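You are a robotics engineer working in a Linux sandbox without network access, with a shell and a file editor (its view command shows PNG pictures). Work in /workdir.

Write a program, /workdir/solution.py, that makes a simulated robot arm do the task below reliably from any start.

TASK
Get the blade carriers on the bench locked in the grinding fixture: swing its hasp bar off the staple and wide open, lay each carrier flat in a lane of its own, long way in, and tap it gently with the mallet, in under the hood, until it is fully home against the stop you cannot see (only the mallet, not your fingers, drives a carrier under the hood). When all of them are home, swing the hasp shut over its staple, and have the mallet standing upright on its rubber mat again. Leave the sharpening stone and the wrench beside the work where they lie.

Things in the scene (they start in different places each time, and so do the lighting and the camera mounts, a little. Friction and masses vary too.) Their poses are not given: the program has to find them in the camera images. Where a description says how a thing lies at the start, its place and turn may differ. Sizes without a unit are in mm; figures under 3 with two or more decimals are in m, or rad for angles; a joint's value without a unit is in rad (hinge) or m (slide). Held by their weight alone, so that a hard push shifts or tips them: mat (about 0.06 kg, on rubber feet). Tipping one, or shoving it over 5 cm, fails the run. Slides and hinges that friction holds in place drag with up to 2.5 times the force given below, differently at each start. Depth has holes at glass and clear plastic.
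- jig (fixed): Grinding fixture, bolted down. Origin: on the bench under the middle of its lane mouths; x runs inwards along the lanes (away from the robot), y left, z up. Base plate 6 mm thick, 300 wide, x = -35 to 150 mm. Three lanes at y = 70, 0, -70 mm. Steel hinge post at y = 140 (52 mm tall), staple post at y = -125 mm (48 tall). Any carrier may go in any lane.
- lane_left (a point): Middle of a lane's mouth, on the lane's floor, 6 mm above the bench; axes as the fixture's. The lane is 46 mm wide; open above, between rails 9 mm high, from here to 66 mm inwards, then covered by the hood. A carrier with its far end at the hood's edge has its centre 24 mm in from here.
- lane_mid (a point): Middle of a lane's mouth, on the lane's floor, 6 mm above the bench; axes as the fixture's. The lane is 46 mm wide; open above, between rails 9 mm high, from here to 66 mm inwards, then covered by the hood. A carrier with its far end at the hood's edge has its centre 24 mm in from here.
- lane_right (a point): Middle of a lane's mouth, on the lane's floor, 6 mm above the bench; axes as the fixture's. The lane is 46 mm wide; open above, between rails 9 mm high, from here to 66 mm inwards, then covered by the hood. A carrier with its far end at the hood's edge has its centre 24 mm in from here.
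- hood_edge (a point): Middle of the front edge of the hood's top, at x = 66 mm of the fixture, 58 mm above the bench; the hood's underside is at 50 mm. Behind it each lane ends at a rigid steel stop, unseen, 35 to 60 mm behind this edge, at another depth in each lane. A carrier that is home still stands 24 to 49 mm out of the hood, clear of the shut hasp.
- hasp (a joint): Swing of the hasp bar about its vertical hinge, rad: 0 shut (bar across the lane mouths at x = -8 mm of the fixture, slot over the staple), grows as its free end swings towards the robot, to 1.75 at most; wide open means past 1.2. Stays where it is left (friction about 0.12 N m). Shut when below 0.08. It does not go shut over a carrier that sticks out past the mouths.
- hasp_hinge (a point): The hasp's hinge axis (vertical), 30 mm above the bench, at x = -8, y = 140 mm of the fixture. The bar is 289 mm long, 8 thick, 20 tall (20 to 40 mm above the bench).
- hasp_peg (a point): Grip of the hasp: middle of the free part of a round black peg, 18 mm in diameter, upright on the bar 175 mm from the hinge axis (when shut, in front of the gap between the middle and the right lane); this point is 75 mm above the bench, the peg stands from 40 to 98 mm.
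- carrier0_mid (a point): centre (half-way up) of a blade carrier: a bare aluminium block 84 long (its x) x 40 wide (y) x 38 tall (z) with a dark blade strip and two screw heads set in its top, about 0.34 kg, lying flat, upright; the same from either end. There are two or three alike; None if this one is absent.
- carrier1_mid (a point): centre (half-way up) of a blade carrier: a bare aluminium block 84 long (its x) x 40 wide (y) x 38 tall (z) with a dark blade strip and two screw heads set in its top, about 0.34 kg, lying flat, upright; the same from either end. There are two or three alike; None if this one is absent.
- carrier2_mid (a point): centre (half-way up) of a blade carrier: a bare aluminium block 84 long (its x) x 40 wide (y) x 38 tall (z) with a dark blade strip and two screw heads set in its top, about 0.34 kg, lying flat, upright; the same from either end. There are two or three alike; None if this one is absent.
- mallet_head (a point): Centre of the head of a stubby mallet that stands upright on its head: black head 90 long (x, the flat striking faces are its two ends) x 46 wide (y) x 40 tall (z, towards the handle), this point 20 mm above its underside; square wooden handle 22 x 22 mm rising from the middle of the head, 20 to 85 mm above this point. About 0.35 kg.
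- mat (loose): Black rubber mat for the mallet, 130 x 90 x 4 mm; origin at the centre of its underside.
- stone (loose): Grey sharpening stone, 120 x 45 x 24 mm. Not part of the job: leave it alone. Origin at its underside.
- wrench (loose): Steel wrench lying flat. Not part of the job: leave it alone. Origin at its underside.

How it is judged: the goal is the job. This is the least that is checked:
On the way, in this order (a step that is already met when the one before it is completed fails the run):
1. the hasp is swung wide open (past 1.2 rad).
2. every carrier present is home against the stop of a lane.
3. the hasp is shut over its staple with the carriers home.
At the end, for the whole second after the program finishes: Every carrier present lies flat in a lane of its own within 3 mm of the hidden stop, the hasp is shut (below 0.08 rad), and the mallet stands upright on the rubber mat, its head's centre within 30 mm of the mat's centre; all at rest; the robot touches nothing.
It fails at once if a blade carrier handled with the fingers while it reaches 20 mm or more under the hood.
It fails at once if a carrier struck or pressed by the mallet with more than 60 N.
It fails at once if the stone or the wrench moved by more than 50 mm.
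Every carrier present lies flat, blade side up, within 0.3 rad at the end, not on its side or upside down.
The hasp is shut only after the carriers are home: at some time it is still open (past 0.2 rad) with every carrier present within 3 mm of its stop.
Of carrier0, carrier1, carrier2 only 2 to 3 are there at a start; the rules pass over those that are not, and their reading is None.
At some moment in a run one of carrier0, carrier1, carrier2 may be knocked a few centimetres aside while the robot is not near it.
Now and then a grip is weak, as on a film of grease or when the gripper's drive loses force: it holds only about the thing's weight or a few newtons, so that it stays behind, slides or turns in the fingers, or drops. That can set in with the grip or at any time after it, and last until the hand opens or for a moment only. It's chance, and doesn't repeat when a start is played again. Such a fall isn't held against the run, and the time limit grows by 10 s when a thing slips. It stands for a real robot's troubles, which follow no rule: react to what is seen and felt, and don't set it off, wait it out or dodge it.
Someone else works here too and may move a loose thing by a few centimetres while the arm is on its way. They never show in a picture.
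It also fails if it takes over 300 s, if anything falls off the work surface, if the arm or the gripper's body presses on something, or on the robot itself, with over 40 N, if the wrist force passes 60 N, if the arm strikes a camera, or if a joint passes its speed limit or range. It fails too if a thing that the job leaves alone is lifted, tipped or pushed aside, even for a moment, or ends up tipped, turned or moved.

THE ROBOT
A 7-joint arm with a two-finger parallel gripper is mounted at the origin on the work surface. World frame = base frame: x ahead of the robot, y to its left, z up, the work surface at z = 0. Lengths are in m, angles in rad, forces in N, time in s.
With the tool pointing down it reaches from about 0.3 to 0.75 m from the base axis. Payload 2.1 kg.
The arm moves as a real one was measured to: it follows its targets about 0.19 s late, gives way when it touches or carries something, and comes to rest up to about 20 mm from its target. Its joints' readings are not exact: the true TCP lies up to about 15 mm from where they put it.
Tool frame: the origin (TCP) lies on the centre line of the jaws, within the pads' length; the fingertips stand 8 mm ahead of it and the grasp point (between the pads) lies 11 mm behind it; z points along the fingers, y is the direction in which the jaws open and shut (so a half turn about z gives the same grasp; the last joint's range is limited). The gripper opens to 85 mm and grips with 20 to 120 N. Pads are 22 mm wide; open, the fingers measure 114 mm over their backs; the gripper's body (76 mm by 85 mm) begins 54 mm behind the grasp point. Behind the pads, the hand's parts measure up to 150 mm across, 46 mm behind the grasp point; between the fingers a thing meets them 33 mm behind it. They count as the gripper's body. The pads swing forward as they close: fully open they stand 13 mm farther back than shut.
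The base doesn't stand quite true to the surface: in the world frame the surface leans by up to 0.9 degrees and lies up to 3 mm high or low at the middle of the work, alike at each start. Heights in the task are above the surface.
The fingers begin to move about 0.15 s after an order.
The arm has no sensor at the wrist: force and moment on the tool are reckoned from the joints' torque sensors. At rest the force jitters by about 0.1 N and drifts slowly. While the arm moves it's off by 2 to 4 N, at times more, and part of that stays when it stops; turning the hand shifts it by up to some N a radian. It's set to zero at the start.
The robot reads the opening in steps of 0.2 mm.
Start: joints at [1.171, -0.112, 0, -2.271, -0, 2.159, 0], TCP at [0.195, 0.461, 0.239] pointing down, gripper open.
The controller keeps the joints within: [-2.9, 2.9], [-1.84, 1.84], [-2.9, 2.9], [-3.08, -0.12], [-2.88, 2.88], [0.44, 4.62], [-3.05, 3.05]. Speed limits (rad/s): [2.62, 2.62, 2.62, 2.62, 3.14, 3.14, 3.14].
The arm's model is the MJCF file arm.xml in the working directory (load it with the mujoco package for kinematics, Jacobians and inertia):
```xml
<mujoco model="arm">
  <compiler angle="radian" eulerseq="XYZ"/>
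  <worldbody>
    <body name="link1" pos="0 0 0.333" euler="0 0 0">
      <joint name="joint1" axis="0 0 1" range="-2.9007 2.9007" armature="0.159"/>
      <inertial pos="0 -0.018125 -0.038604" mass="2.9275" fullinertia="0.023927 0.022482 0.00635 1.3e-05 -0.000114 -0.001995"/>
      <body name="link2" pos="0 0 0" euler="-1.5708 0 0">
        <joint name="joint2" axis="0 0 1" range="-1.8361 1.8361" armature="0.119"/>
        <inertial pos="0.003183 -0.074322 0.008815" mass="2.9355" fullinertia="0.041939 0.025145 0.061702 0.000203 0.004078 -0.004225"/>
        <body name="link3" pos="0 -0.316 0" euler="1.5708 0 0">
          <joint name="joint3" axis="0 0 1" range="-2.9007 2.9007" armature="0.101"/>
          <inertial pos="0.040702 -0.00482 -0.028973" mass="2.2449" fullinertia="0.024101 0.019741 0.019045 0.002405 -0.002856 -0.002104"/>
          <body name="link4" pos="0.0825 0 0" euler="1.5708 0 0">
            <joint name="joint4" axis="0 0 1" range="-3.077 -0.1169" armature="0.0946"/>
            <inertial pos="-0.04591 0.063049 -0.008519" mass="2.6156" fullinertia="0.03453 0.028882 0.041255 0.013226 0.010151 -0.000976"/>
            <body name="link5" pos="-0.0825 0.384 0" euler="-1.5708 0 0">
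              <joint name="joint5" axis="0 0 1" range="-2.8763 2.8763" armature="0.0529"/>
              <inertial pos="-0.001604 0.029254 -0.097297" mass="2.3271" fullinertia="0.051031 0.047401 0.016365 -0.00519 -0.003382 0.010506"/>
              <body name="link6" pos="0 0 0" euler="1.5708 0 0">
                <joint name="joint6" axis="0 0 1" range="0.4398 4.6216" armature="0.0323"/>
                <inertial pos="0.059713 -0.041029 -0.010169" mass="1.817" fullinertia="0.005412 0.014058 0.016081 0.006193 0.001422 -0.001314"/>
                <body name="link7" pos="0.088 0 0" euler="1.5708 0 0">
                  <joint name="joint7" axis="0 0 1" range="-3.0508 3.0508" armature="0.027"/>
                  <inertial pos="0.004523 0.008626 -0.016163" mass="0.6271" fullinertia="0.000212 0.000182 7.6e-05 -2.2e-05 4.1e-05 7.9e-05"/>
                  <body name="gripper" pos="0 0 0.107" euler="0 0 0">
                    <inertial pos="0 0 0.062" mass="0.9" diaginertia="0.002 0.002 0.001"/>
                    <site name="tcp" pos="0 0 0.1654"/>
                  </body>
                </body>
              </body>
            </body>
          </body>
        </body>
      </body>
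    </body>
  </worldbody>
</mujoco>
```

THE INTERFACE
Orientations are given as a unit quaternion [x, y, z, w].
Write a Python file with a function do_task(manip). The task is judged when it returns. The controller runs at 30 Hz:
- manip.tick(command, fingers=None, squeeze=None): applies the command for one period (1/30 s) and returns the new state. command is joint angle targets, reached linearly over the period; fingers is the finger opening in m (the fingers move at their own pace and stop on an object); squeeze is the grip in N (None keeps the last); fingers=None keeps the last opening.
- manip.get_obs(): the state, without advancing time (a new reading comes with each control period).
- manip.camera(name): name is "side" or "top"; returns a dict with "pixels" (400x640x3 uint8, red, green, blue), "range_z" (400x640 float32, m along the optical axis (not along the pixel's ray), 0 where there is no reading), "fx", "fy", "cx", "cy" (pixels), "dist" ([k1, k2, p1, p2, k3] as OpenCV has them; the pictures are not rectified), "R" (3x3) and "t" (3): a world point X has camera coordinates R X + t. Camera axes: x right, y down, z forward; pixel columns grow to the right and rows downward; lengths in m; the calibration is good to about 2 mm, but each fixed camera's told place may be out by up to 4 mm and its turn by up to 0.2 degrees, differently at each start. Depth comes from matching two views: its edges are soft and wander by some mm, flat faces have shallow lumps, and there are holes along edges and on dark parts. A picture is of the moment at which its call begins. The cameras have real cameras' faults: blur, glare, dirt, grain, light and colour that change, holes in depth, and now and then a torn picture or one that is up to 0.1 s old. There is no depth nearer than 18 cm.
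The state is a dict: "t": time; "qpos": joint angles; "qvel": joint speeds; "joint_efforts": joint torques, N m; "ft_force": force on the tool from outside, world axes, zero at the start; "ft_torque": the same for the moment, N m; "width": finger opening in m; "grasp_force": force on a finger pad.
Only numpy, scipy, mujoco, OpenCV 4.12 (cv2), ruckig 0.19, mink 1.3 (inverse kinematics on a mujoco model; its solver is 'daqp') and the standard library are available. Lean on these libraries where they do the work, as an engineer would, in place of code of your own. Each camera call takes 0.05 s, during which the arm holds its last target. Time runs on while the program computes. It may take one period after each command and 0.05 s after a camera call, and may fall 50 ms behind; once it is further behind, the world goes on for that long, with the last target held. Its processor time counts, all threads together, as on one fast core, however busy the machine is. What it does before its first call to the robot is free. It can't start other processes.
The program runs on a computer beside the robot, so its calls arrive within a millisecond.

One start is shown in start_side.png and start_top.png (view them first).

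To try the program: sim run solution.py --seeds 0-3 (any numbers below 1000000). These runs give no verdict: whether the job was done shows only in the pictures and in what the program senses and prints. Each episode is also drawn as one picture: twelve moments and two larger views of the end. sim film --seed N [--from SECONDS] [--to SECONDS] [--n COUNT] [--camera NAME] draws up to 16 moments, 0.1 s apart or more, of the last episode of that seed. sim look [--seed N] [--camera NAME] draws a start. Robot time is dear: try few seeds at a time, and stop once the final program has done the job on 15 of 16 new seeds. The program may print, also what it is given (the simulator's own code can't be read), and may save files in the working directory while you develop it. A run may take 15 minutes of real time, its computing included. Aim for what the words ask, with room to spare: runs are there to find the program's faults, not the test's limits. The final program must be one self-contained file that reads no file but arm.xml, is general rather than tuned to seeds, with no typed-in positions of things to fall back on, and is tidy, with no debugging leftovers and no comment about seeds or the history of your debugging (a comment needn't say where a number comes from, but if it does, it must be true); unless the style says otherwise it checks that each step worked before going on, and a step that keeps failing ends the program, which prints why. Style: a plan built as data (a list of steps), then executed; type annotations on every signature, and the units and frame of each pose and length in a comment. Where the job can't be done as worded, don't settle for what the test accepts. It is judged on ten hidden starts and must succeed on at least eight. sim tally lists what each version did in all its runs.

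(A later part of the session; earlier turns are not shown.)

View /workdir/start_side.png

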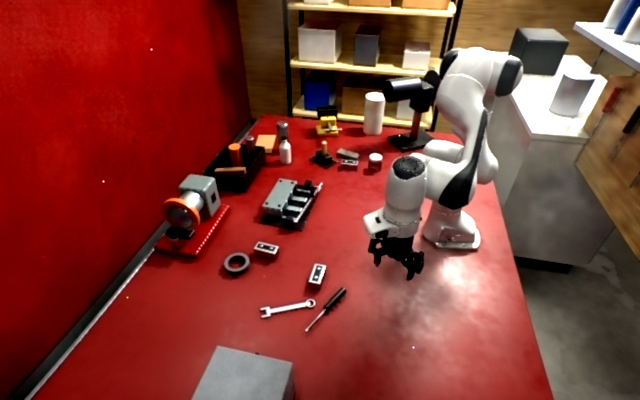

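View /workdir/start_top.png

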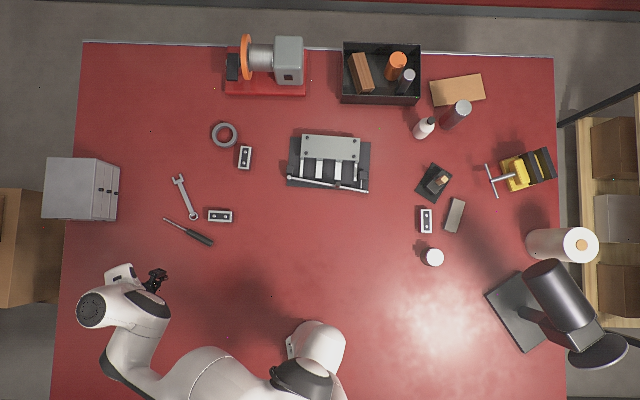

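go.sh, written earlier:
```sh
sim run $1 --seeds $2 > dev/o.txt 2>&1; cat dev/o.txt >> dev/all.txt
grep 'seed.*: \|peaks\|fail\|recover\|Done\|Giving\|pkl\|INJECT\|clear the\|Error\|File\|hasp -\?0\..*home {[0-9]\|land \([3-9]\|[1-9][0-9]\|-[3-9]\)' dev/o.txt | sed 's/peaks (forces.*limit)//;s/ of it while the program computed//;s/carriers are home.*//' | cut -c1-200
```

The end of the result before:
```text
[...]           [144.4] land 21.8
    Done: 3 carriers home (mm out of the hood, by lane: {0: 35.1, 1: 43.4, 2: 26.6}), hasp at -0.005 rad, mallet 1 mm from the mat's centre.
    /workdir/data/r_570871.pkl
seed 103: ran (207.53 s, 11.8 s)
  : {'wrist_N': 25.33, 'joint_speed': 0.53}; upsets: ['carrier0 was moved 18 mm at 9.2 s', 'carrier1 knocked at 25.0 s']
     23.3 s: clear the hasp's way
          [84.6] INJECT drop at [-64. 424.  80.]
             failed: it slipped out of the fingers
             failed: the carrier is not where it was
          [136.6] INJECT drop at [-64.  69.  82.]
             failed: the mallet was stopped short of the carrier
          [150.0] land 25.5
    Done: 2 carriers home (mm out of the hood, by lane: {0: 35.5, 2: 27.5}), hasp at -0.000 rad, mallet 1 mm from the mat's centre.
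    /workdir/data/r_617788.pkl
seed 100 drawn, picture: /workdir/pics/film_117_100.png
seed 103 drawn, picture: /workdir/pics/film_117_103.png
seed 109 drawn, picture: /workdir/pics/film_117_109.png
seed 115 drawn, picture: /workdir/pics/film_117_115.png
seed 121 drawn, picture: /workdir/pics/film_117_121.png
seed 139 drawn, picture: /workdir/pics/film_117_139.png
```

```bash
cd /workdir; cat > dev/t7.py <<'E'
from ld import *
import glob
for n in glob.glob('data/r_*.pkl'):
    log=pickle.load(open(n,'rb'))[0];g=None
    for a,b in zip(log,log[1:]):
        if a['grasp_force']<30<=b['grasp_force'] and b['width']>.012 and g is None:g=b
        if g is not None and b['width']>g['width']+.003:g=None
        if g is not None and b['width']<.009:print(n,'t %.1f after %.1f s'%(b['t'],b['t']-g['t']),'moved',((b['pose']-g['pose'])*1e3)[:3].round());g=None
E
python dev/t7.py; PYTHONPATH=dev python - <<'E'
from ed import edit
edit('solution.py',
('''    """Points (m) on top of what is in the latest view, and of what is known but may be hidden."""
''','''    """Points (m) on what is in the latest view, and on what is known but may be hidden, without
    the thing that the hand holds."""
    size = (0.10, 0.13) if job.has_mallet else (0.12, 0.076)  # m, hand frame, with its soft edges
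    seen = job.view.clutter[box(local(job.last_aim, job.view.clutter), *size) < 0.5]
'''),
('''    things = np.vstack([job.view.clutter, placed(hasp_frame(job.fixture, job.hasp), hasp),
                        *(placed(job.fixture, part.reshape(-1, 3)) for part in fixture),
                        *(corners(pose, CARRIER) for pose in job.loose), corners(job.mallet, HANDLE)])
    return things[apart(things, job.mallet) > 0.06] if job.has_mallet else things
''','''    things = [seen, placed(hasp_frame(job.fixture, job.hasp), hasp),
              *(placed(job.fixture, part.reshape(-1, 3)) for part in fixture),
              *(corners(pose, CARRIER) for pose in job.loose)]
    return np.vstack(things if job.has_mallet else [*things, corners(job.mallet, HANDLE)])
'''),
("things[(apart(things, carrier) < 0.3) & (box(local(carrier, things), 0.12, 0.076) < 0.5)]","things[apart(things, carrier) < 0.3]"),
)
E
sh dev/go.sh solution.py 1000-1007
```

```text
data/r_612272.pkl t 33.6 after 1.3 s moved [ 1. -1. 65.]
data/r_601108.pkl t 111.3 after 1.2 s moved [-0.  0. 52.]
data/r_578742.pkl t 152.8 after 1.2 s moved [ 1. -1. 57.]
seed 1000: ran (157.08 s, 11.07 s)
  : {'wrist_N': 18.16, 'joint_speed': 0.57}; upsets: ['carrier0 was moved 30 mm at 25.4 s', 'carrier0 knocked at 61.5 s']
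             failed: it was moved while the hand was on its way
             failed: it slipped out of the fingers
    Done: 2 carriers home (mm out of the hood, by lane: {0: 33.8, 2: 25.4}), hasp at -0.000 rad, mallet 1 mm from the mat's centre.
seed 1001: ran (133.48 s, 8.07 s)
  : {'wrist_N': 15.45, 'joint_speed': 0.57}; upsets: ['carrier1 was moved 31 mm at 37.6 s', 'carrier1 knocked at 73.0 s']
    Done: 2 carriers home (mm out of the hood, by lane: {1: 43.5, 2: 27.8}), hasp at 0.005 rad, mallet 2 mm from the mat's centre.
seed 1002: ran (133.01 s, 8.39 s)
  : {'wrist_N': 14.24, 'joint_speed': 0.57}; upsets: ['carrier0 knocked at 53.4 s']
    Done: 2 carriers home (mm out of the hood, by lane: {0: 36.5, 2: 28.6}), hasp at 0.005 rad, mallet 1 mm from the mat's centre.
seed 1003: ran (138.3 s, 8.75 s)
  : {'wrist_N': 15.85, 'joint_speed': 0.56}; upsets: ['carrier0 knocked at 11.2 s', 'carrier0 was moved 34 mm at 24.5 s']
    Done: 2 carriers home (mm out of the hood, by lane: {0: 36.2, 2: 28.1}), hasp at 0.005 rad, mallet 1 mm from the mat's centre.
seed 1004: ran (130.25 s, 6.9 s)
  : {'wrist_N': 15.92, 'joint_speed': 0.55}; upsets: ['carrier0 was moved 32 mm at 2.8 s', 'carrier2 knocked at 10.4 s']
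    Done: 2 carriers home (mm out of the hood, by lane: {0: 35.1, 1: 43.2}), hasp at 0.005 rad, mallet 1 mm from the mat's centre.
seed 1005: ran (135.38 s, 7.73 s)
  : {'wrist_N': 15.54, 'joint_speed': 0.55}
    Done: 2 carriers home (mm out of the hood, by lane: {0: 36.0, 2: 27.7}), hasp at 0.005 rad, mallet 1 mm from the mat's centre.
seed 1006: ran (164.17 s, 9.06 s)
  : {'wrist_N': 15.8, 'joint_speed': 0.57}; upsets: ['carrier0 was moved 27 mm at 3.7 s', 'carrier1 knocked at 36.6 s']
    Done: 3 carriers home (mm out of the hood, by lane: {0: 36.3, 1: 44.6, 2: 28.7}), hasp at 0.015 rad, mallet 1 mm from the mat's centre.
seed 1007: ran (137.79 s, 8.74 s)
  : {'wrist_N': 14.58, 'joint_speed': 0.56}; upsets: ['carrier0 knocked at 25.7 s', 'carrier0 was moved 19 mm at 59.9 s']
    Done: 2 carriers home (mm out of the hood, by lane: {0: 36.7, 2: 28.3}), hasp at 0.005 rad, mallet 3 mm from the mat's centre.
seed 1000 drawn, picture: /workdir/pics/film_125_1000.png
seed 1001 drawn, picture: /workdir/pics/film_125_1001.png
seed 1002 drawn, picture: /workdir/pics/film_125_1002.png
seed 1003 drawn, picture: /workdir/pics/film_125_1003.png
seed 1004 drawn, picture: /workdir/pics/film_125_1004.png
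seed 1005 drawn, picture: /workdir/pics/film_125_1005.png
seed 1006 drawn, picture: /workdir/pics/film_125_1006.png
seed 1007 drawn, picture: /workdir/pics/film_125_1007.png
```

```bash
cd /workdir; sh dev/go.sh solution.py 1008-1015; python - <<'E'
import cv2,glob,numpy as np
I=[]
for s in range(1000,1016):
    im=cv2.imread(glob.glob(f'pics/film_*_{s}.png')[0])[675:,:600][100:330,90:500];im=cv2.resize(im,None,fx=2,fy=2,interpolation=2);cv2.putText(im,str(s),(5,25),0,.8,(255,255,0),2);I.append(im)
for k in (0,1):cv2.imwrite(f'pics/end{k}.png',np.vstack([np.hstack(I[8*k+i:8*k+i+2]) for i in range(0,8,2)]))
E
```

View /workdir/pics/end0.png

View /workdir/pics/end1.png

```text
seed 1008: ran (134.78 s, 8.5 s)
  : {'wrist_N': 15.6, 'joint_speed': 0.55}; upsets: ['carrier0 was moved 19 mm at 2.8 s', 'carrier1 knocked at 19.3 s']
    Done: 2 carriers home (mm out of the hood, by lane: {0: 36.3, 2: 28.8}), hasp at 0.005 rad, mallet 0 mm from the mat's centre.
seed 1009: ran (227.96 s, 16.27 s)
  : {'wrist_N': 23.18, 'joint_speed': 0.55}; upsets: ['carrier0 knocked at 8.0 s', 'carrier0 was moved 32 mm at 57.7 s']
             failed: no upright mallet is to be seen
             failed: no upright mallet is to be seen
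             failed: no upright mallet is to be seen
             failed: no upright mallet is to be seen
             failed: no upright mallet is to be seen
    Giving up: cannot stand the mallet on its mat: no upright mallet is to be seen.
seed 1010: ran (134.97 s, 9.03 s)
  : {'wrist_N': 15.97, 'joint_speed': 0.57}; upsets: ['carrier1 knocked at 34.6 s']
    Done: 2 carriers home (mm out of the hood, by lane: {0: 36.1, 1: 43.9}), hasp at 0.010 rad, mallet 2 mm from the mat's centre.
seed 1011: ran (144.23 s, 10.02 s)
  : {'wrist_N': 15.25, 'joint_speed': 0.56}; upsets: ['carrier0 knocked at 9.4 s', 'carrier0 was moved 32 mm at 39.5 s']
             failed: it was moved while the hand was on its way
    Done: 2 carriers home (mm out of the hood, by lane: {1: 45.1, 2: 29.2}), hasp at 0.015 rad, mallet 1 mm from the mat's centre.
seed 1012: ran (149.8 s, 8.98 s)
  : {'wrist_N': 14.89, 'joint_speed': 0.56}; upsets: ['carrier0 knocked at 26.1 s']
             failed: it slipped out of the fingers
    Done: 2 carriers home (mm out of the hood, by lane: {0: 36.3, 2: 28.6}), hasp at 0.005 rad, mallet 1 mm from the mat's centre.
seed 1013: ran (162.94 s, 10.56 s)
  : {'wrist_N': 14.19, 'joint_speed': 0.53}; upsets: ['carrier0 knocked at 37.1 s', 'carrier0 was moved 30 mm at 40.4 s']
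    Done: 3 carriers home (mm out of the hood, by lane: {0: 35.5, 1: 43.2, 2: 27.4}), hasp at -0.000 rad, mallet 1 mm from the mat's centre.
seed 1014: ran (137.5 s, 8.45 s)
  : {'wrist_N': 17.67, 'joint_speed': 0.56}; upsets: ['carrier2 knocked at 51.7 s']
    Done: 2 carriers home (mm out of the hood, by lane: {0: 35.1, 2: 26.8}), hasp at 0.005 rad, mallet 1 mm from the mat's centre.
seed 1015: ran (173.54 s, 9.59 s)
  : {'wrist_N': 22.15, 'joint_speed': 0.61}; upsets: ['carrier0 was moved 29 mm at 3.0 s', 'carrier2 knocked at 46.2 s']
    Done: 3 carriers home (mm out of the hood, by lane: {0: 35.6, 1: 43.8, 2: 27.9}), hasp at 0.015 rad, mallet 1 mm from the mat's centre.
seed 1008 drawn, picture: /workdir/pics/film_133_1008.png
seed 1009 drawn, picture: /workdir/pics/film_133_1009.png
seed 1010 drawn, picture: /workdir/pics/film_133_1010.png
seed 1011 drawn, picture: /workdir/pics/film_133_1011.png
seed 1012 drawn, picture: /workdir/pics/film_133_1012.png
seed 1013 drawn, picture: /workdir/pics/film_133_1013.png
seed 1014 drawn, picture: /workdir/pics/film_133_1014.png
seed 1015 drawn, picture: /workdir/pics/film_133_1015.png
```

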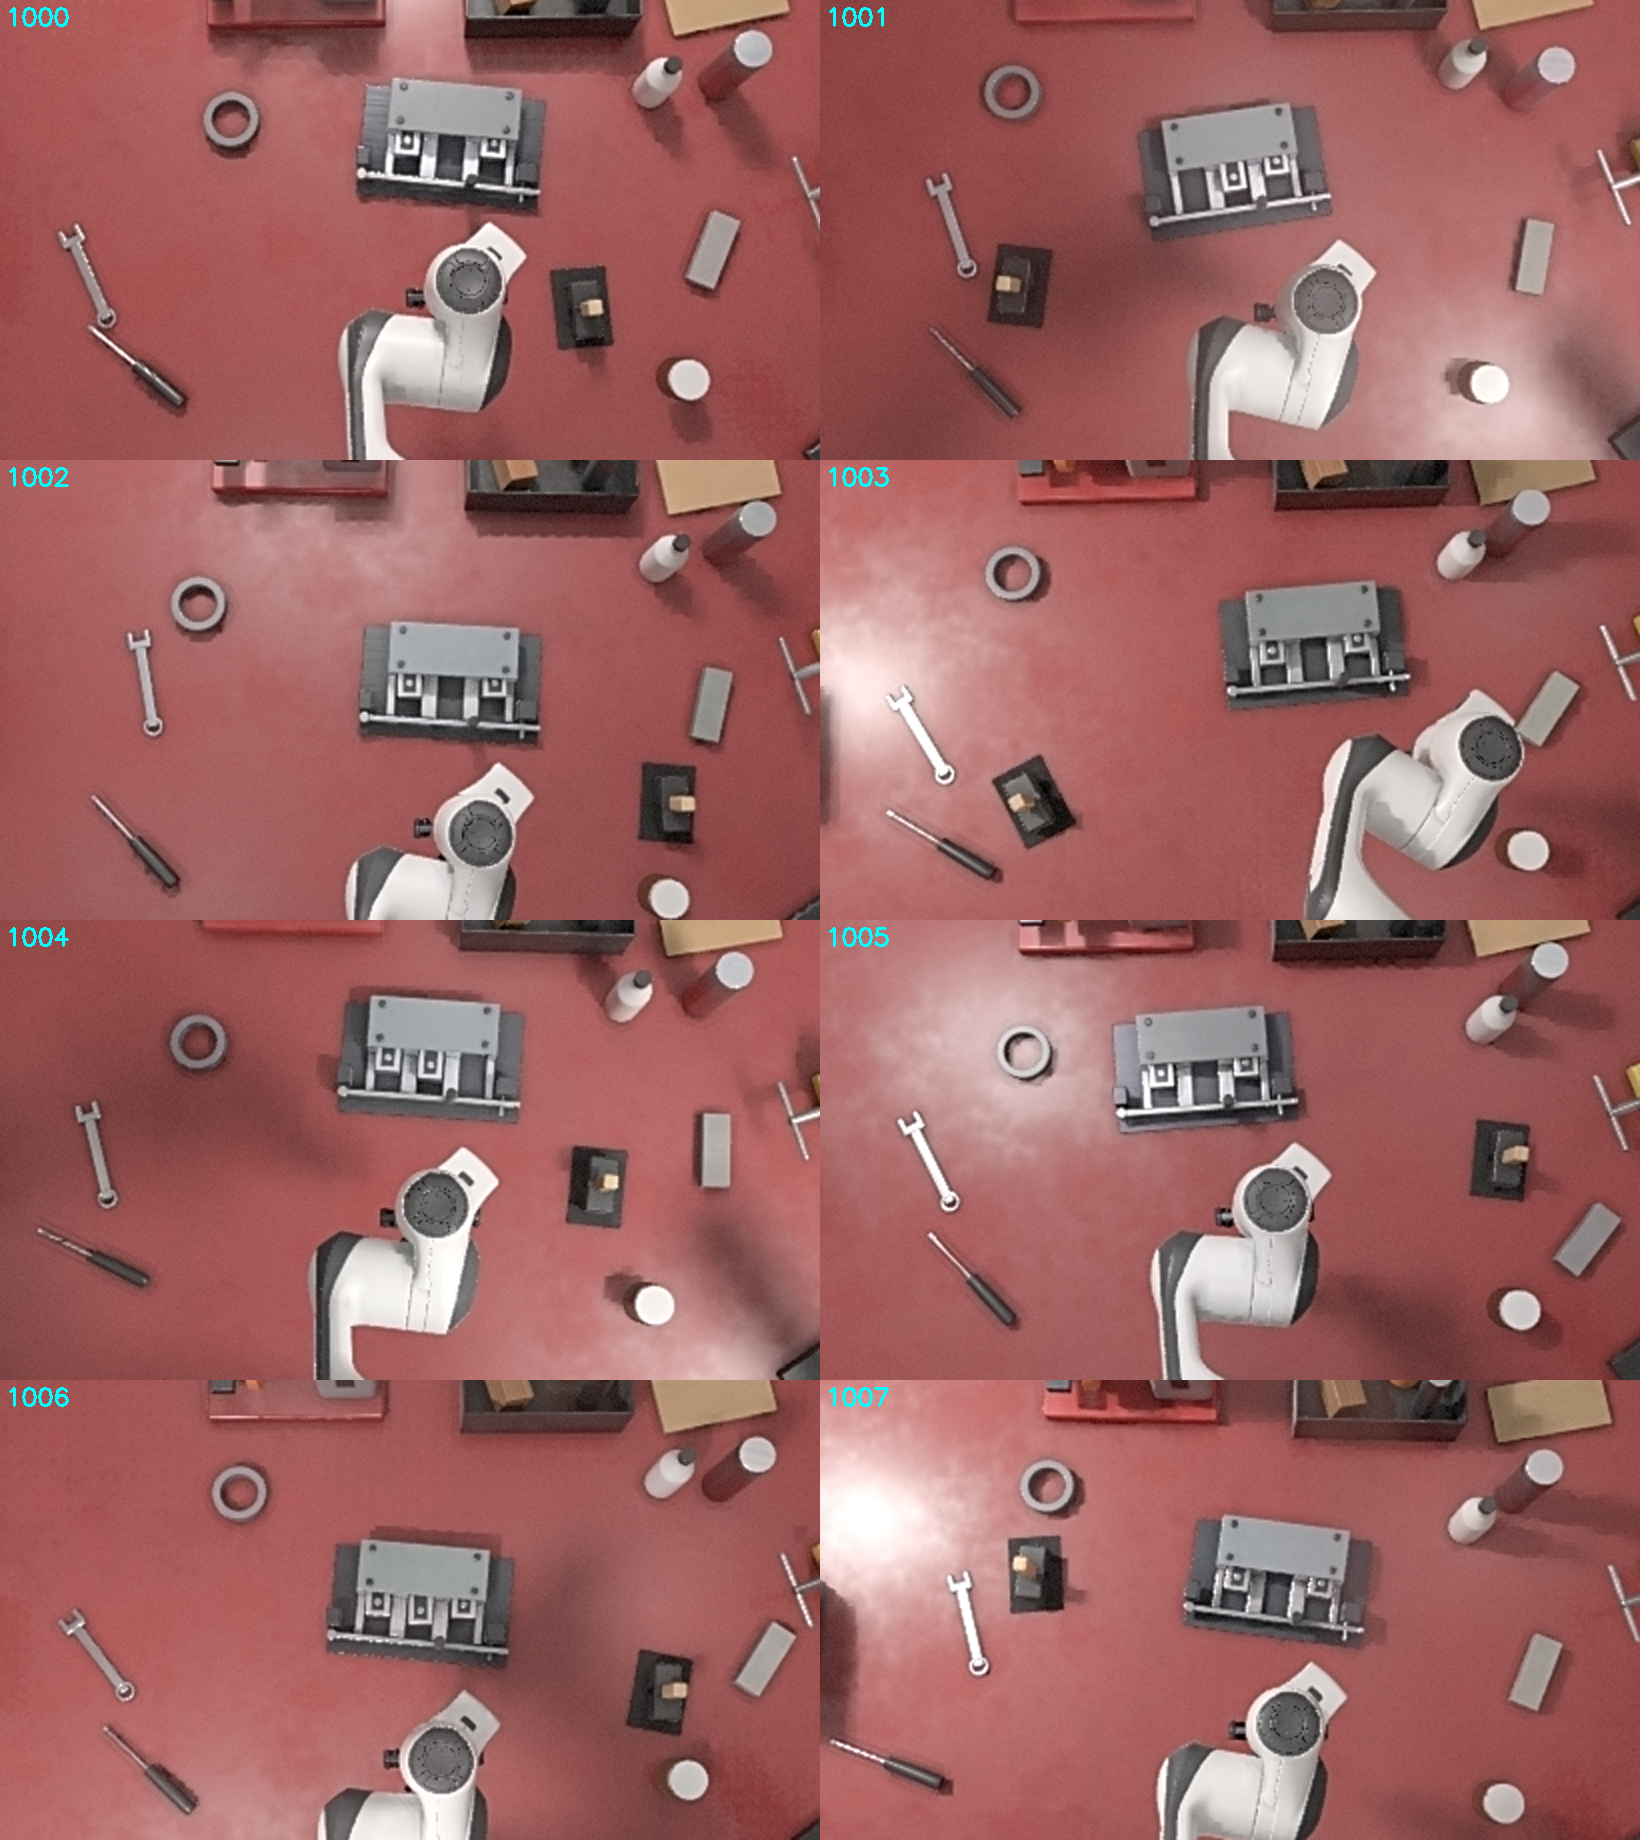

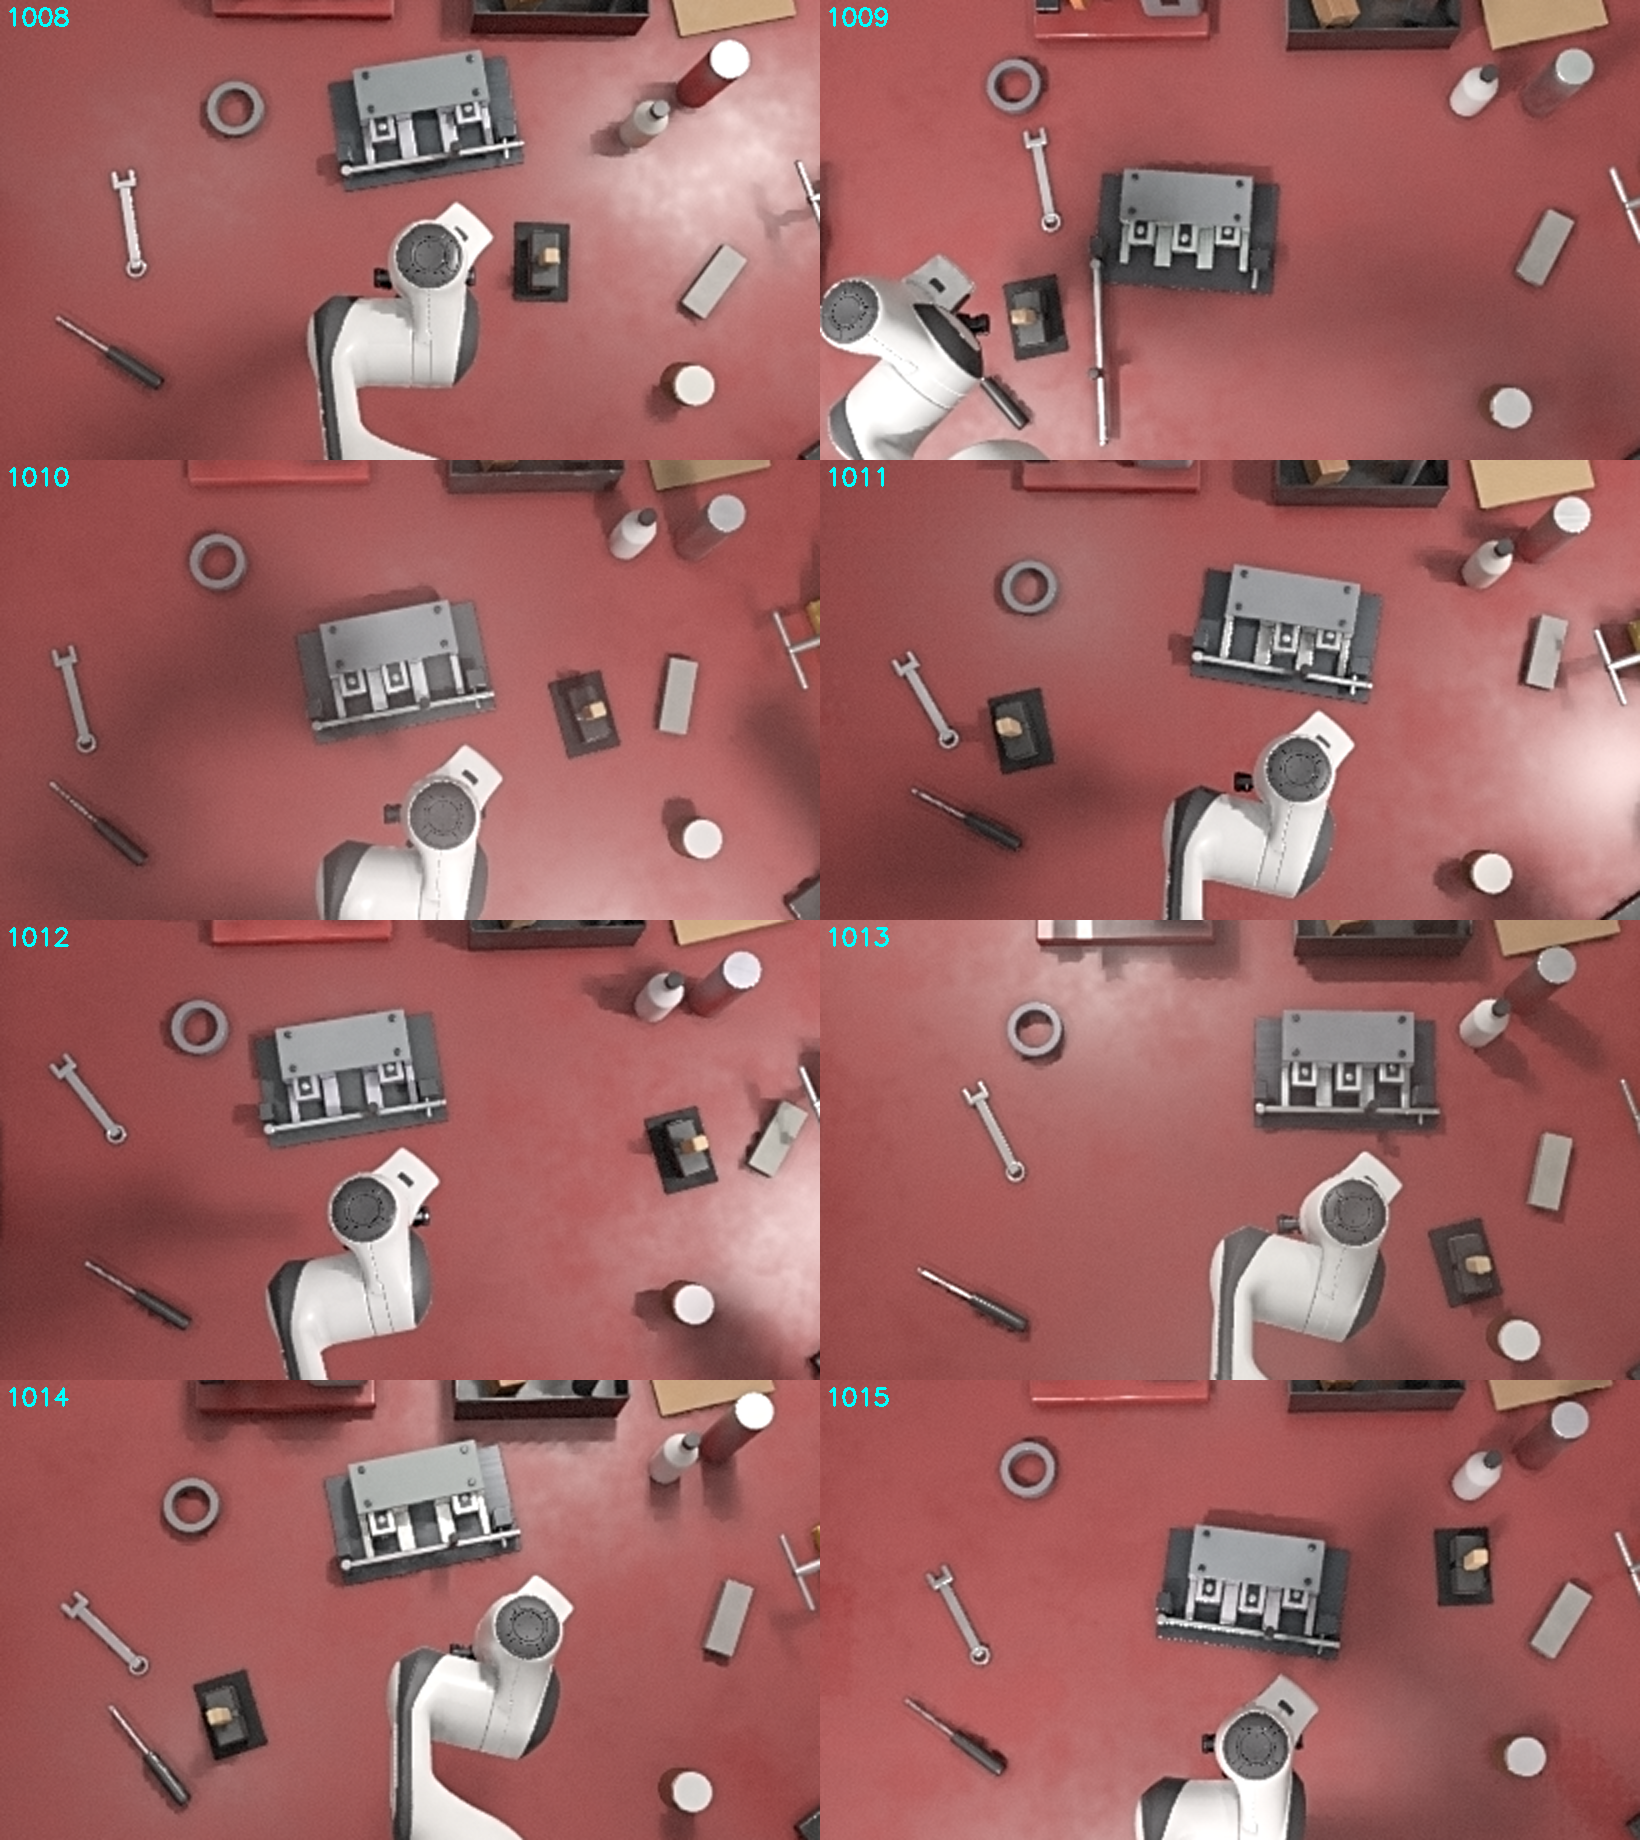

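```bash
cd /workdir; for s in $(seq 1000 1015); do sim film --seed $s --n 2 --camera top >/dev/null; done; python - <<'E'
import cv2,glob,numpy as np,ast
I=[]
for s in range(1000,1016):
    im=cv2.imread(sorted(glob.glob(f'pics/part_*{s}*.png'))[-1],0)
    w=np.nonzero(im.std(0)>1)[0].max()+1;w//=2
    a,b=im[:,:w],im[:,w:2*w];o=cv2.resize(np.dstack([b,b,a]),(600,450))[100:330,90:520].copy();cv2.putText(o,str(s),(5,15),0,.5,(0,255,255));I.append(o)
cv2.imwrite('pics/m.png',np.vstack([np.hstack(I[i:i+4]) for i in range(0,16,4)]))
src=open('solution.py').read();t=ast.parse(src);import re
for n in ast.walk(t):
    if isinstance(n,ast.FunctionDef) and (n.returns is None or any(a.annotation is None and a.arg!='self' for a in n.args.args)):print('unannotated',n.name)
names={n.id for n in ast.walk(t) if isinstance(n,ast.Name)}|{n.name for n in ast.walk(t) if isinstance(n,(ast.FunctionDef,ast.alias))}
print('once:',[n for n in names if len(re.findall(r'\b'+n+r'\b',src))==1],'seed' in src)
E
sim tally | tail -12; sed -n '/^seed 1009: /,/Giving/p' dev/o.txt | tail -13; for s in 1000 1012; do sed -n "/^seed $s: /,/Done/p" dev/all.txt | grep -B1 slipped; done
```

View /workdir/pics/m.png

```text
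once: ['Exception', 'annotations', 'do_task', 'numpy', 'map'] False
version 1, dev/grab.py: 12 runs, on seeds 0-11; peak wrist force 0 N, highest fall 0 mm, largest shift of a thing to be left alone 0 mm
version 2, dev/arm1.py: 1 runs, on seeds 4; peak wrist force 1 N, highest fall 0 mm, largest shift of a thing to be left alone 0 mm
version 3, dev/arm2.py: 1 runs, on seeds 1; peak wrist force 2 N, highest fall 0 mm, largest shift of a thing to be left alone 0 mm
version 4, dev/run.py: 1 runs, on seeds 0; peak wrist force 24 N, highest fall 0 mm, largest shift of a thing to be left alone 0 mm
version 5, dev/run.py: 8 runs, on seeds 1-8; peak wrist force 22 N, highest fall 0 mm, largest shift of a thing to be left alone 0 mm
version 6, dev/grab.py: 60 runs, on seeds 100-159; peak wrist force 0 N, highest fall 0 mm, largest shift of a thing to be left alone 0 mm
version 7, dev/runi.py: 8 runs, on seeds 107,113,115,121,132,143-144,159; peak wrist force 75 N, highest fall 62 mm, largest shift of a thing to be left alone 0 mm
version 8, dev/run.py: 12 runs, on seeds 3,9-11,118,124,129-130,139,143,153,159; peak wrist force 19 N, highest fall 0 mm, largest shift of a thing to be left alone 0 mm
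version 9, dev/runi.py: 8 runs, on seeds 11,100-102,121,132,139,144; peak wrist force 27 N, highest fall 64 mm, largest shift of a thing to be left alone 0 mm
version 10, dev/runi.py: 6 runs, on seeds 100,103,109,115,121,139; peak wrist force 27 N, highest fall 52 mm, largest shift of a thing to be left alone 8 mm
version 11, solution.py as it stands: 16 runs, on seeds 1000-1015; peak wrist force 23 N, highest fall 1 mm, largest shift of a thing to be left alone 7 mm
    128.0 s: tap carrier 2 home
    138.6 s: tap carrier 3 home
    148.4 s: stand the mallet on its mat
             failed: no upright mallet is to be seen
    160.9 s: stand the mallet on its mat
             failed: no upright mallet is to be seen
    177.6 s: stand the mallet on its mat
             failed: no upright mallet is to be seen
    194.0 s: stand the mallet on its mat
             failed: no upright mallet is to be seen
    210.6 s: stand the mallet on its mat
             failed: no upright mallet is to be seen
    Giving up: cannot stand the mallet on its mat: no upright mallet is to be seen.
     67.4 s: lay carrier 2 in a lane
             failed: it slipped out of the fingers
     83.5 s: tap carrier 1 home
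             failed: it slipped out of the fingers
```

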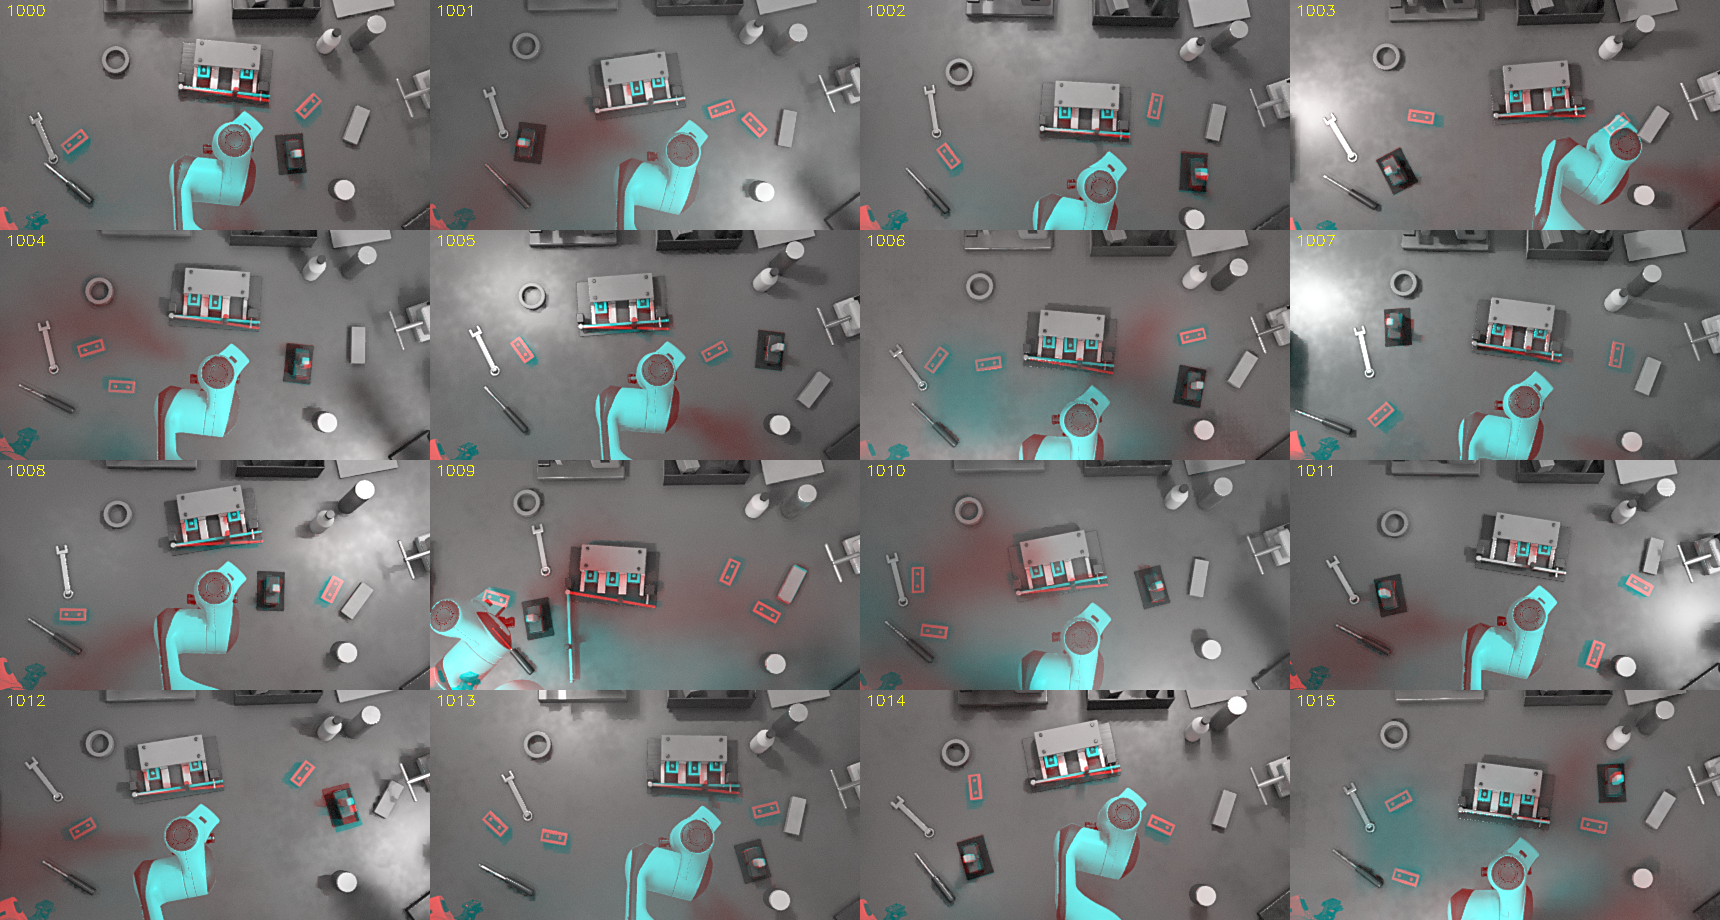

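```bash
cd /workdir; a=$(sim film --seed 1009 --from 5 --to 110 --n 16 --camera top | awk '{print $NF}'); cp $a pics/a.png; b=$(sim film --seed 1012 --from 81 --to 88.5 --n 16 --camera side | awk '{print $NF}'); cp $b pics/b.png; sed -n '/^seed 1009: /,/tap carrier 1/p' dev/o.txt | tail -9; python - <<'E'
import cv2,numpy as np
R=[]
for n,(x0,x1,y0,y1) in (('a',(.58,.85,.34,.62)),('b',(.42,.69,.15,.43))):
    im=cv2.imread(f'pics/{n}.png');h,w=im.shape[0]//4,im.shape[1]//4;print(im.shape)
    T=[cv2.resize(im[r*h:(r+1)*h,c*w:(c+1)*w][int(y0*h):int(y1*h),int(x0*w):int(x1*w)],(300,235),interpolation=2) for r in range(4) for c in range(4)];T+=[T[0]*0]*2
    R+=[np.hstack(T[i:i+6]) for i in (0,6,12)]
cv2.imwrite('pics/m.png',np.vstack(R))
E
```

View /workdir/pics/m.png

```text
  printed:
      0.4 s: find the things
      1.6 s: touch off on the fixture
     23.2 s: open the hasp
     35.8 s: lay carrier 1 in a lane
     55.6 s: lay carrier 2 in a lane
     74.7 s: lay carrier 3 in a lane
    106.6 s: take the mallet
    115.4 s: tap carrier 1 home
(900, 1200, 3)
(900, 1200, 3)
```

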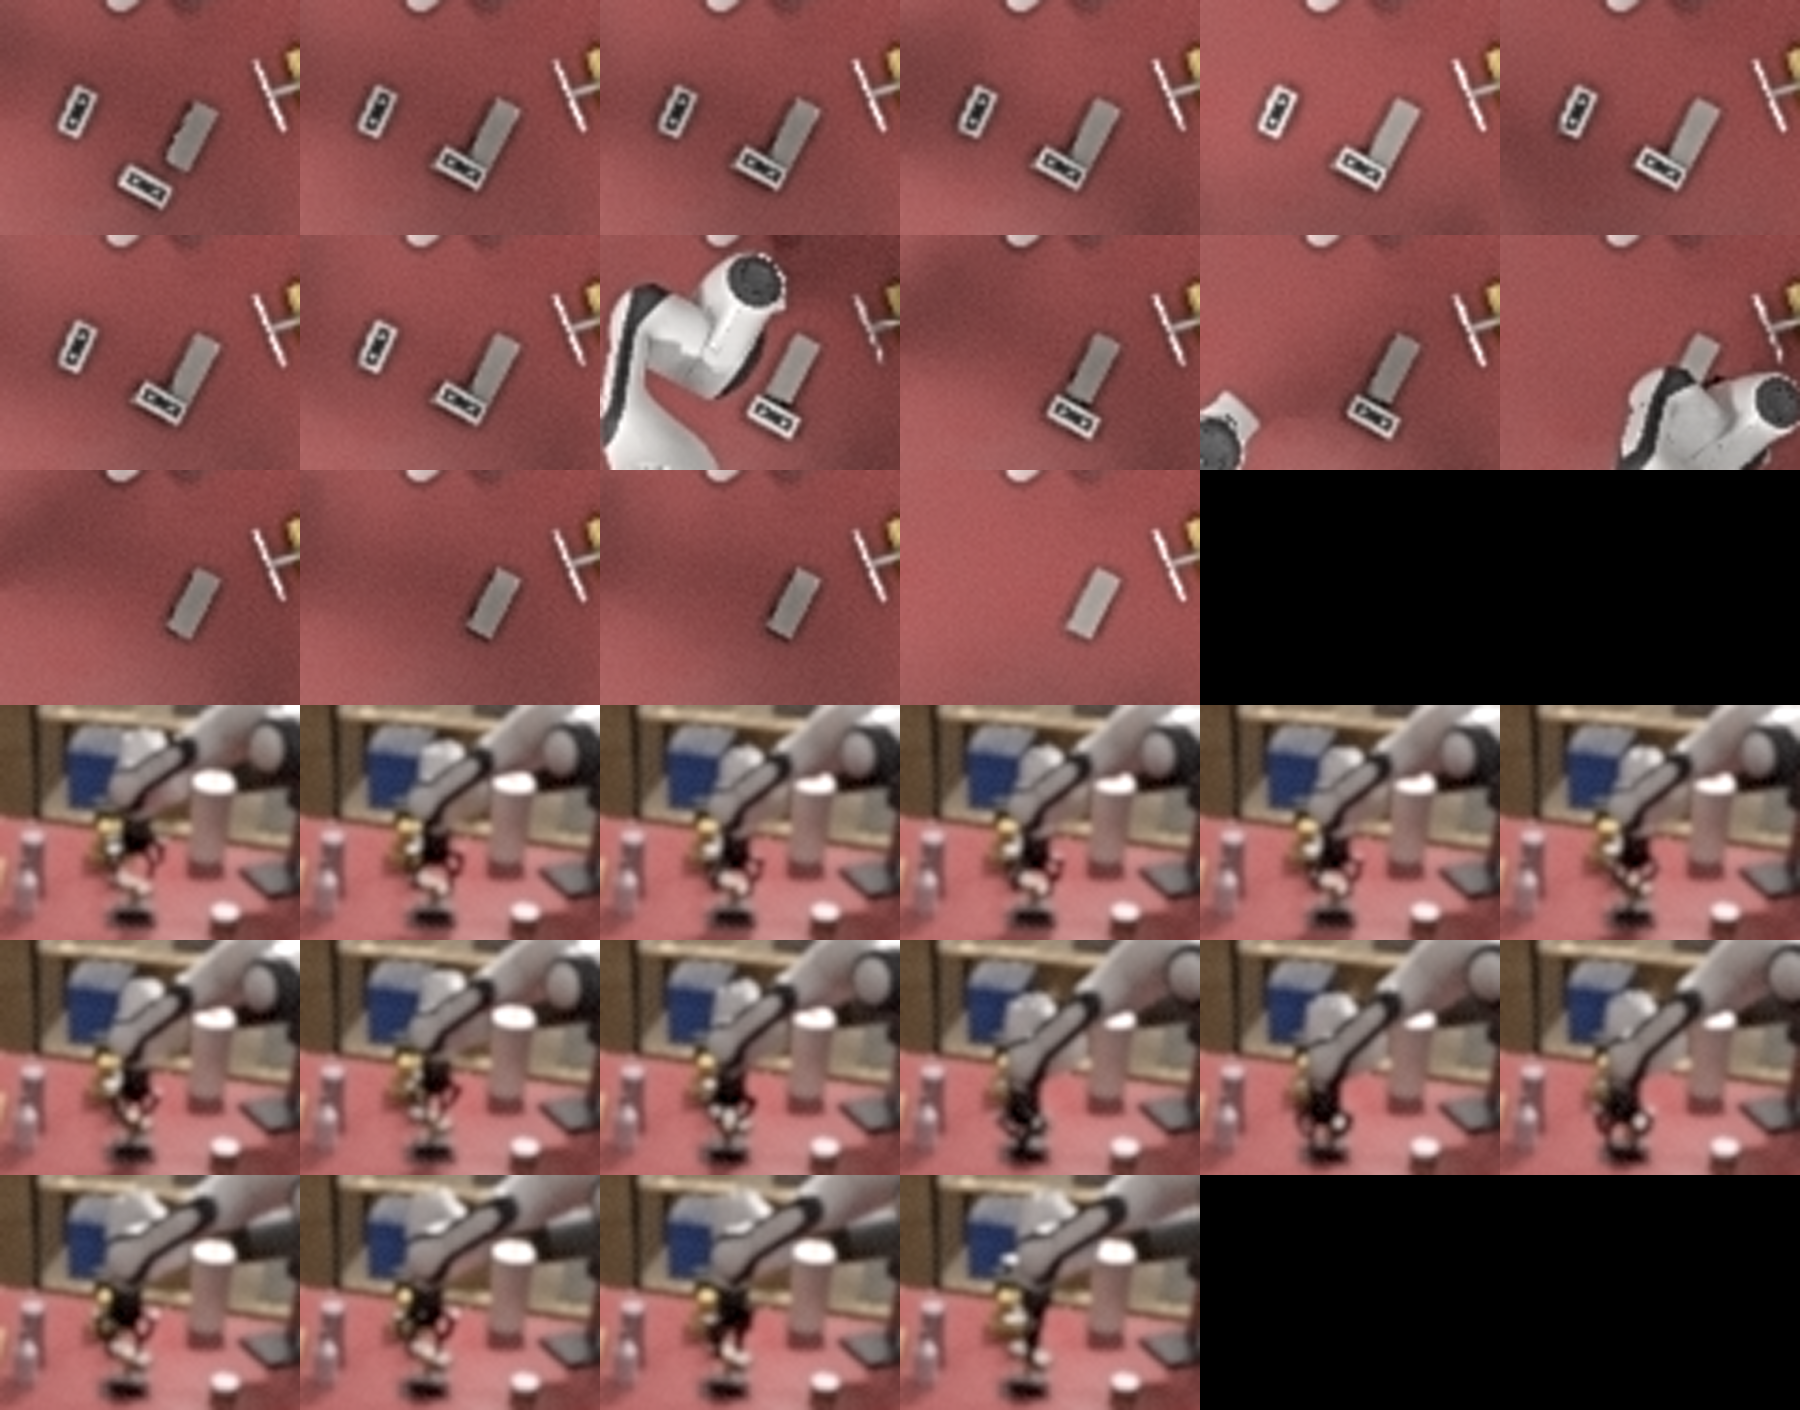

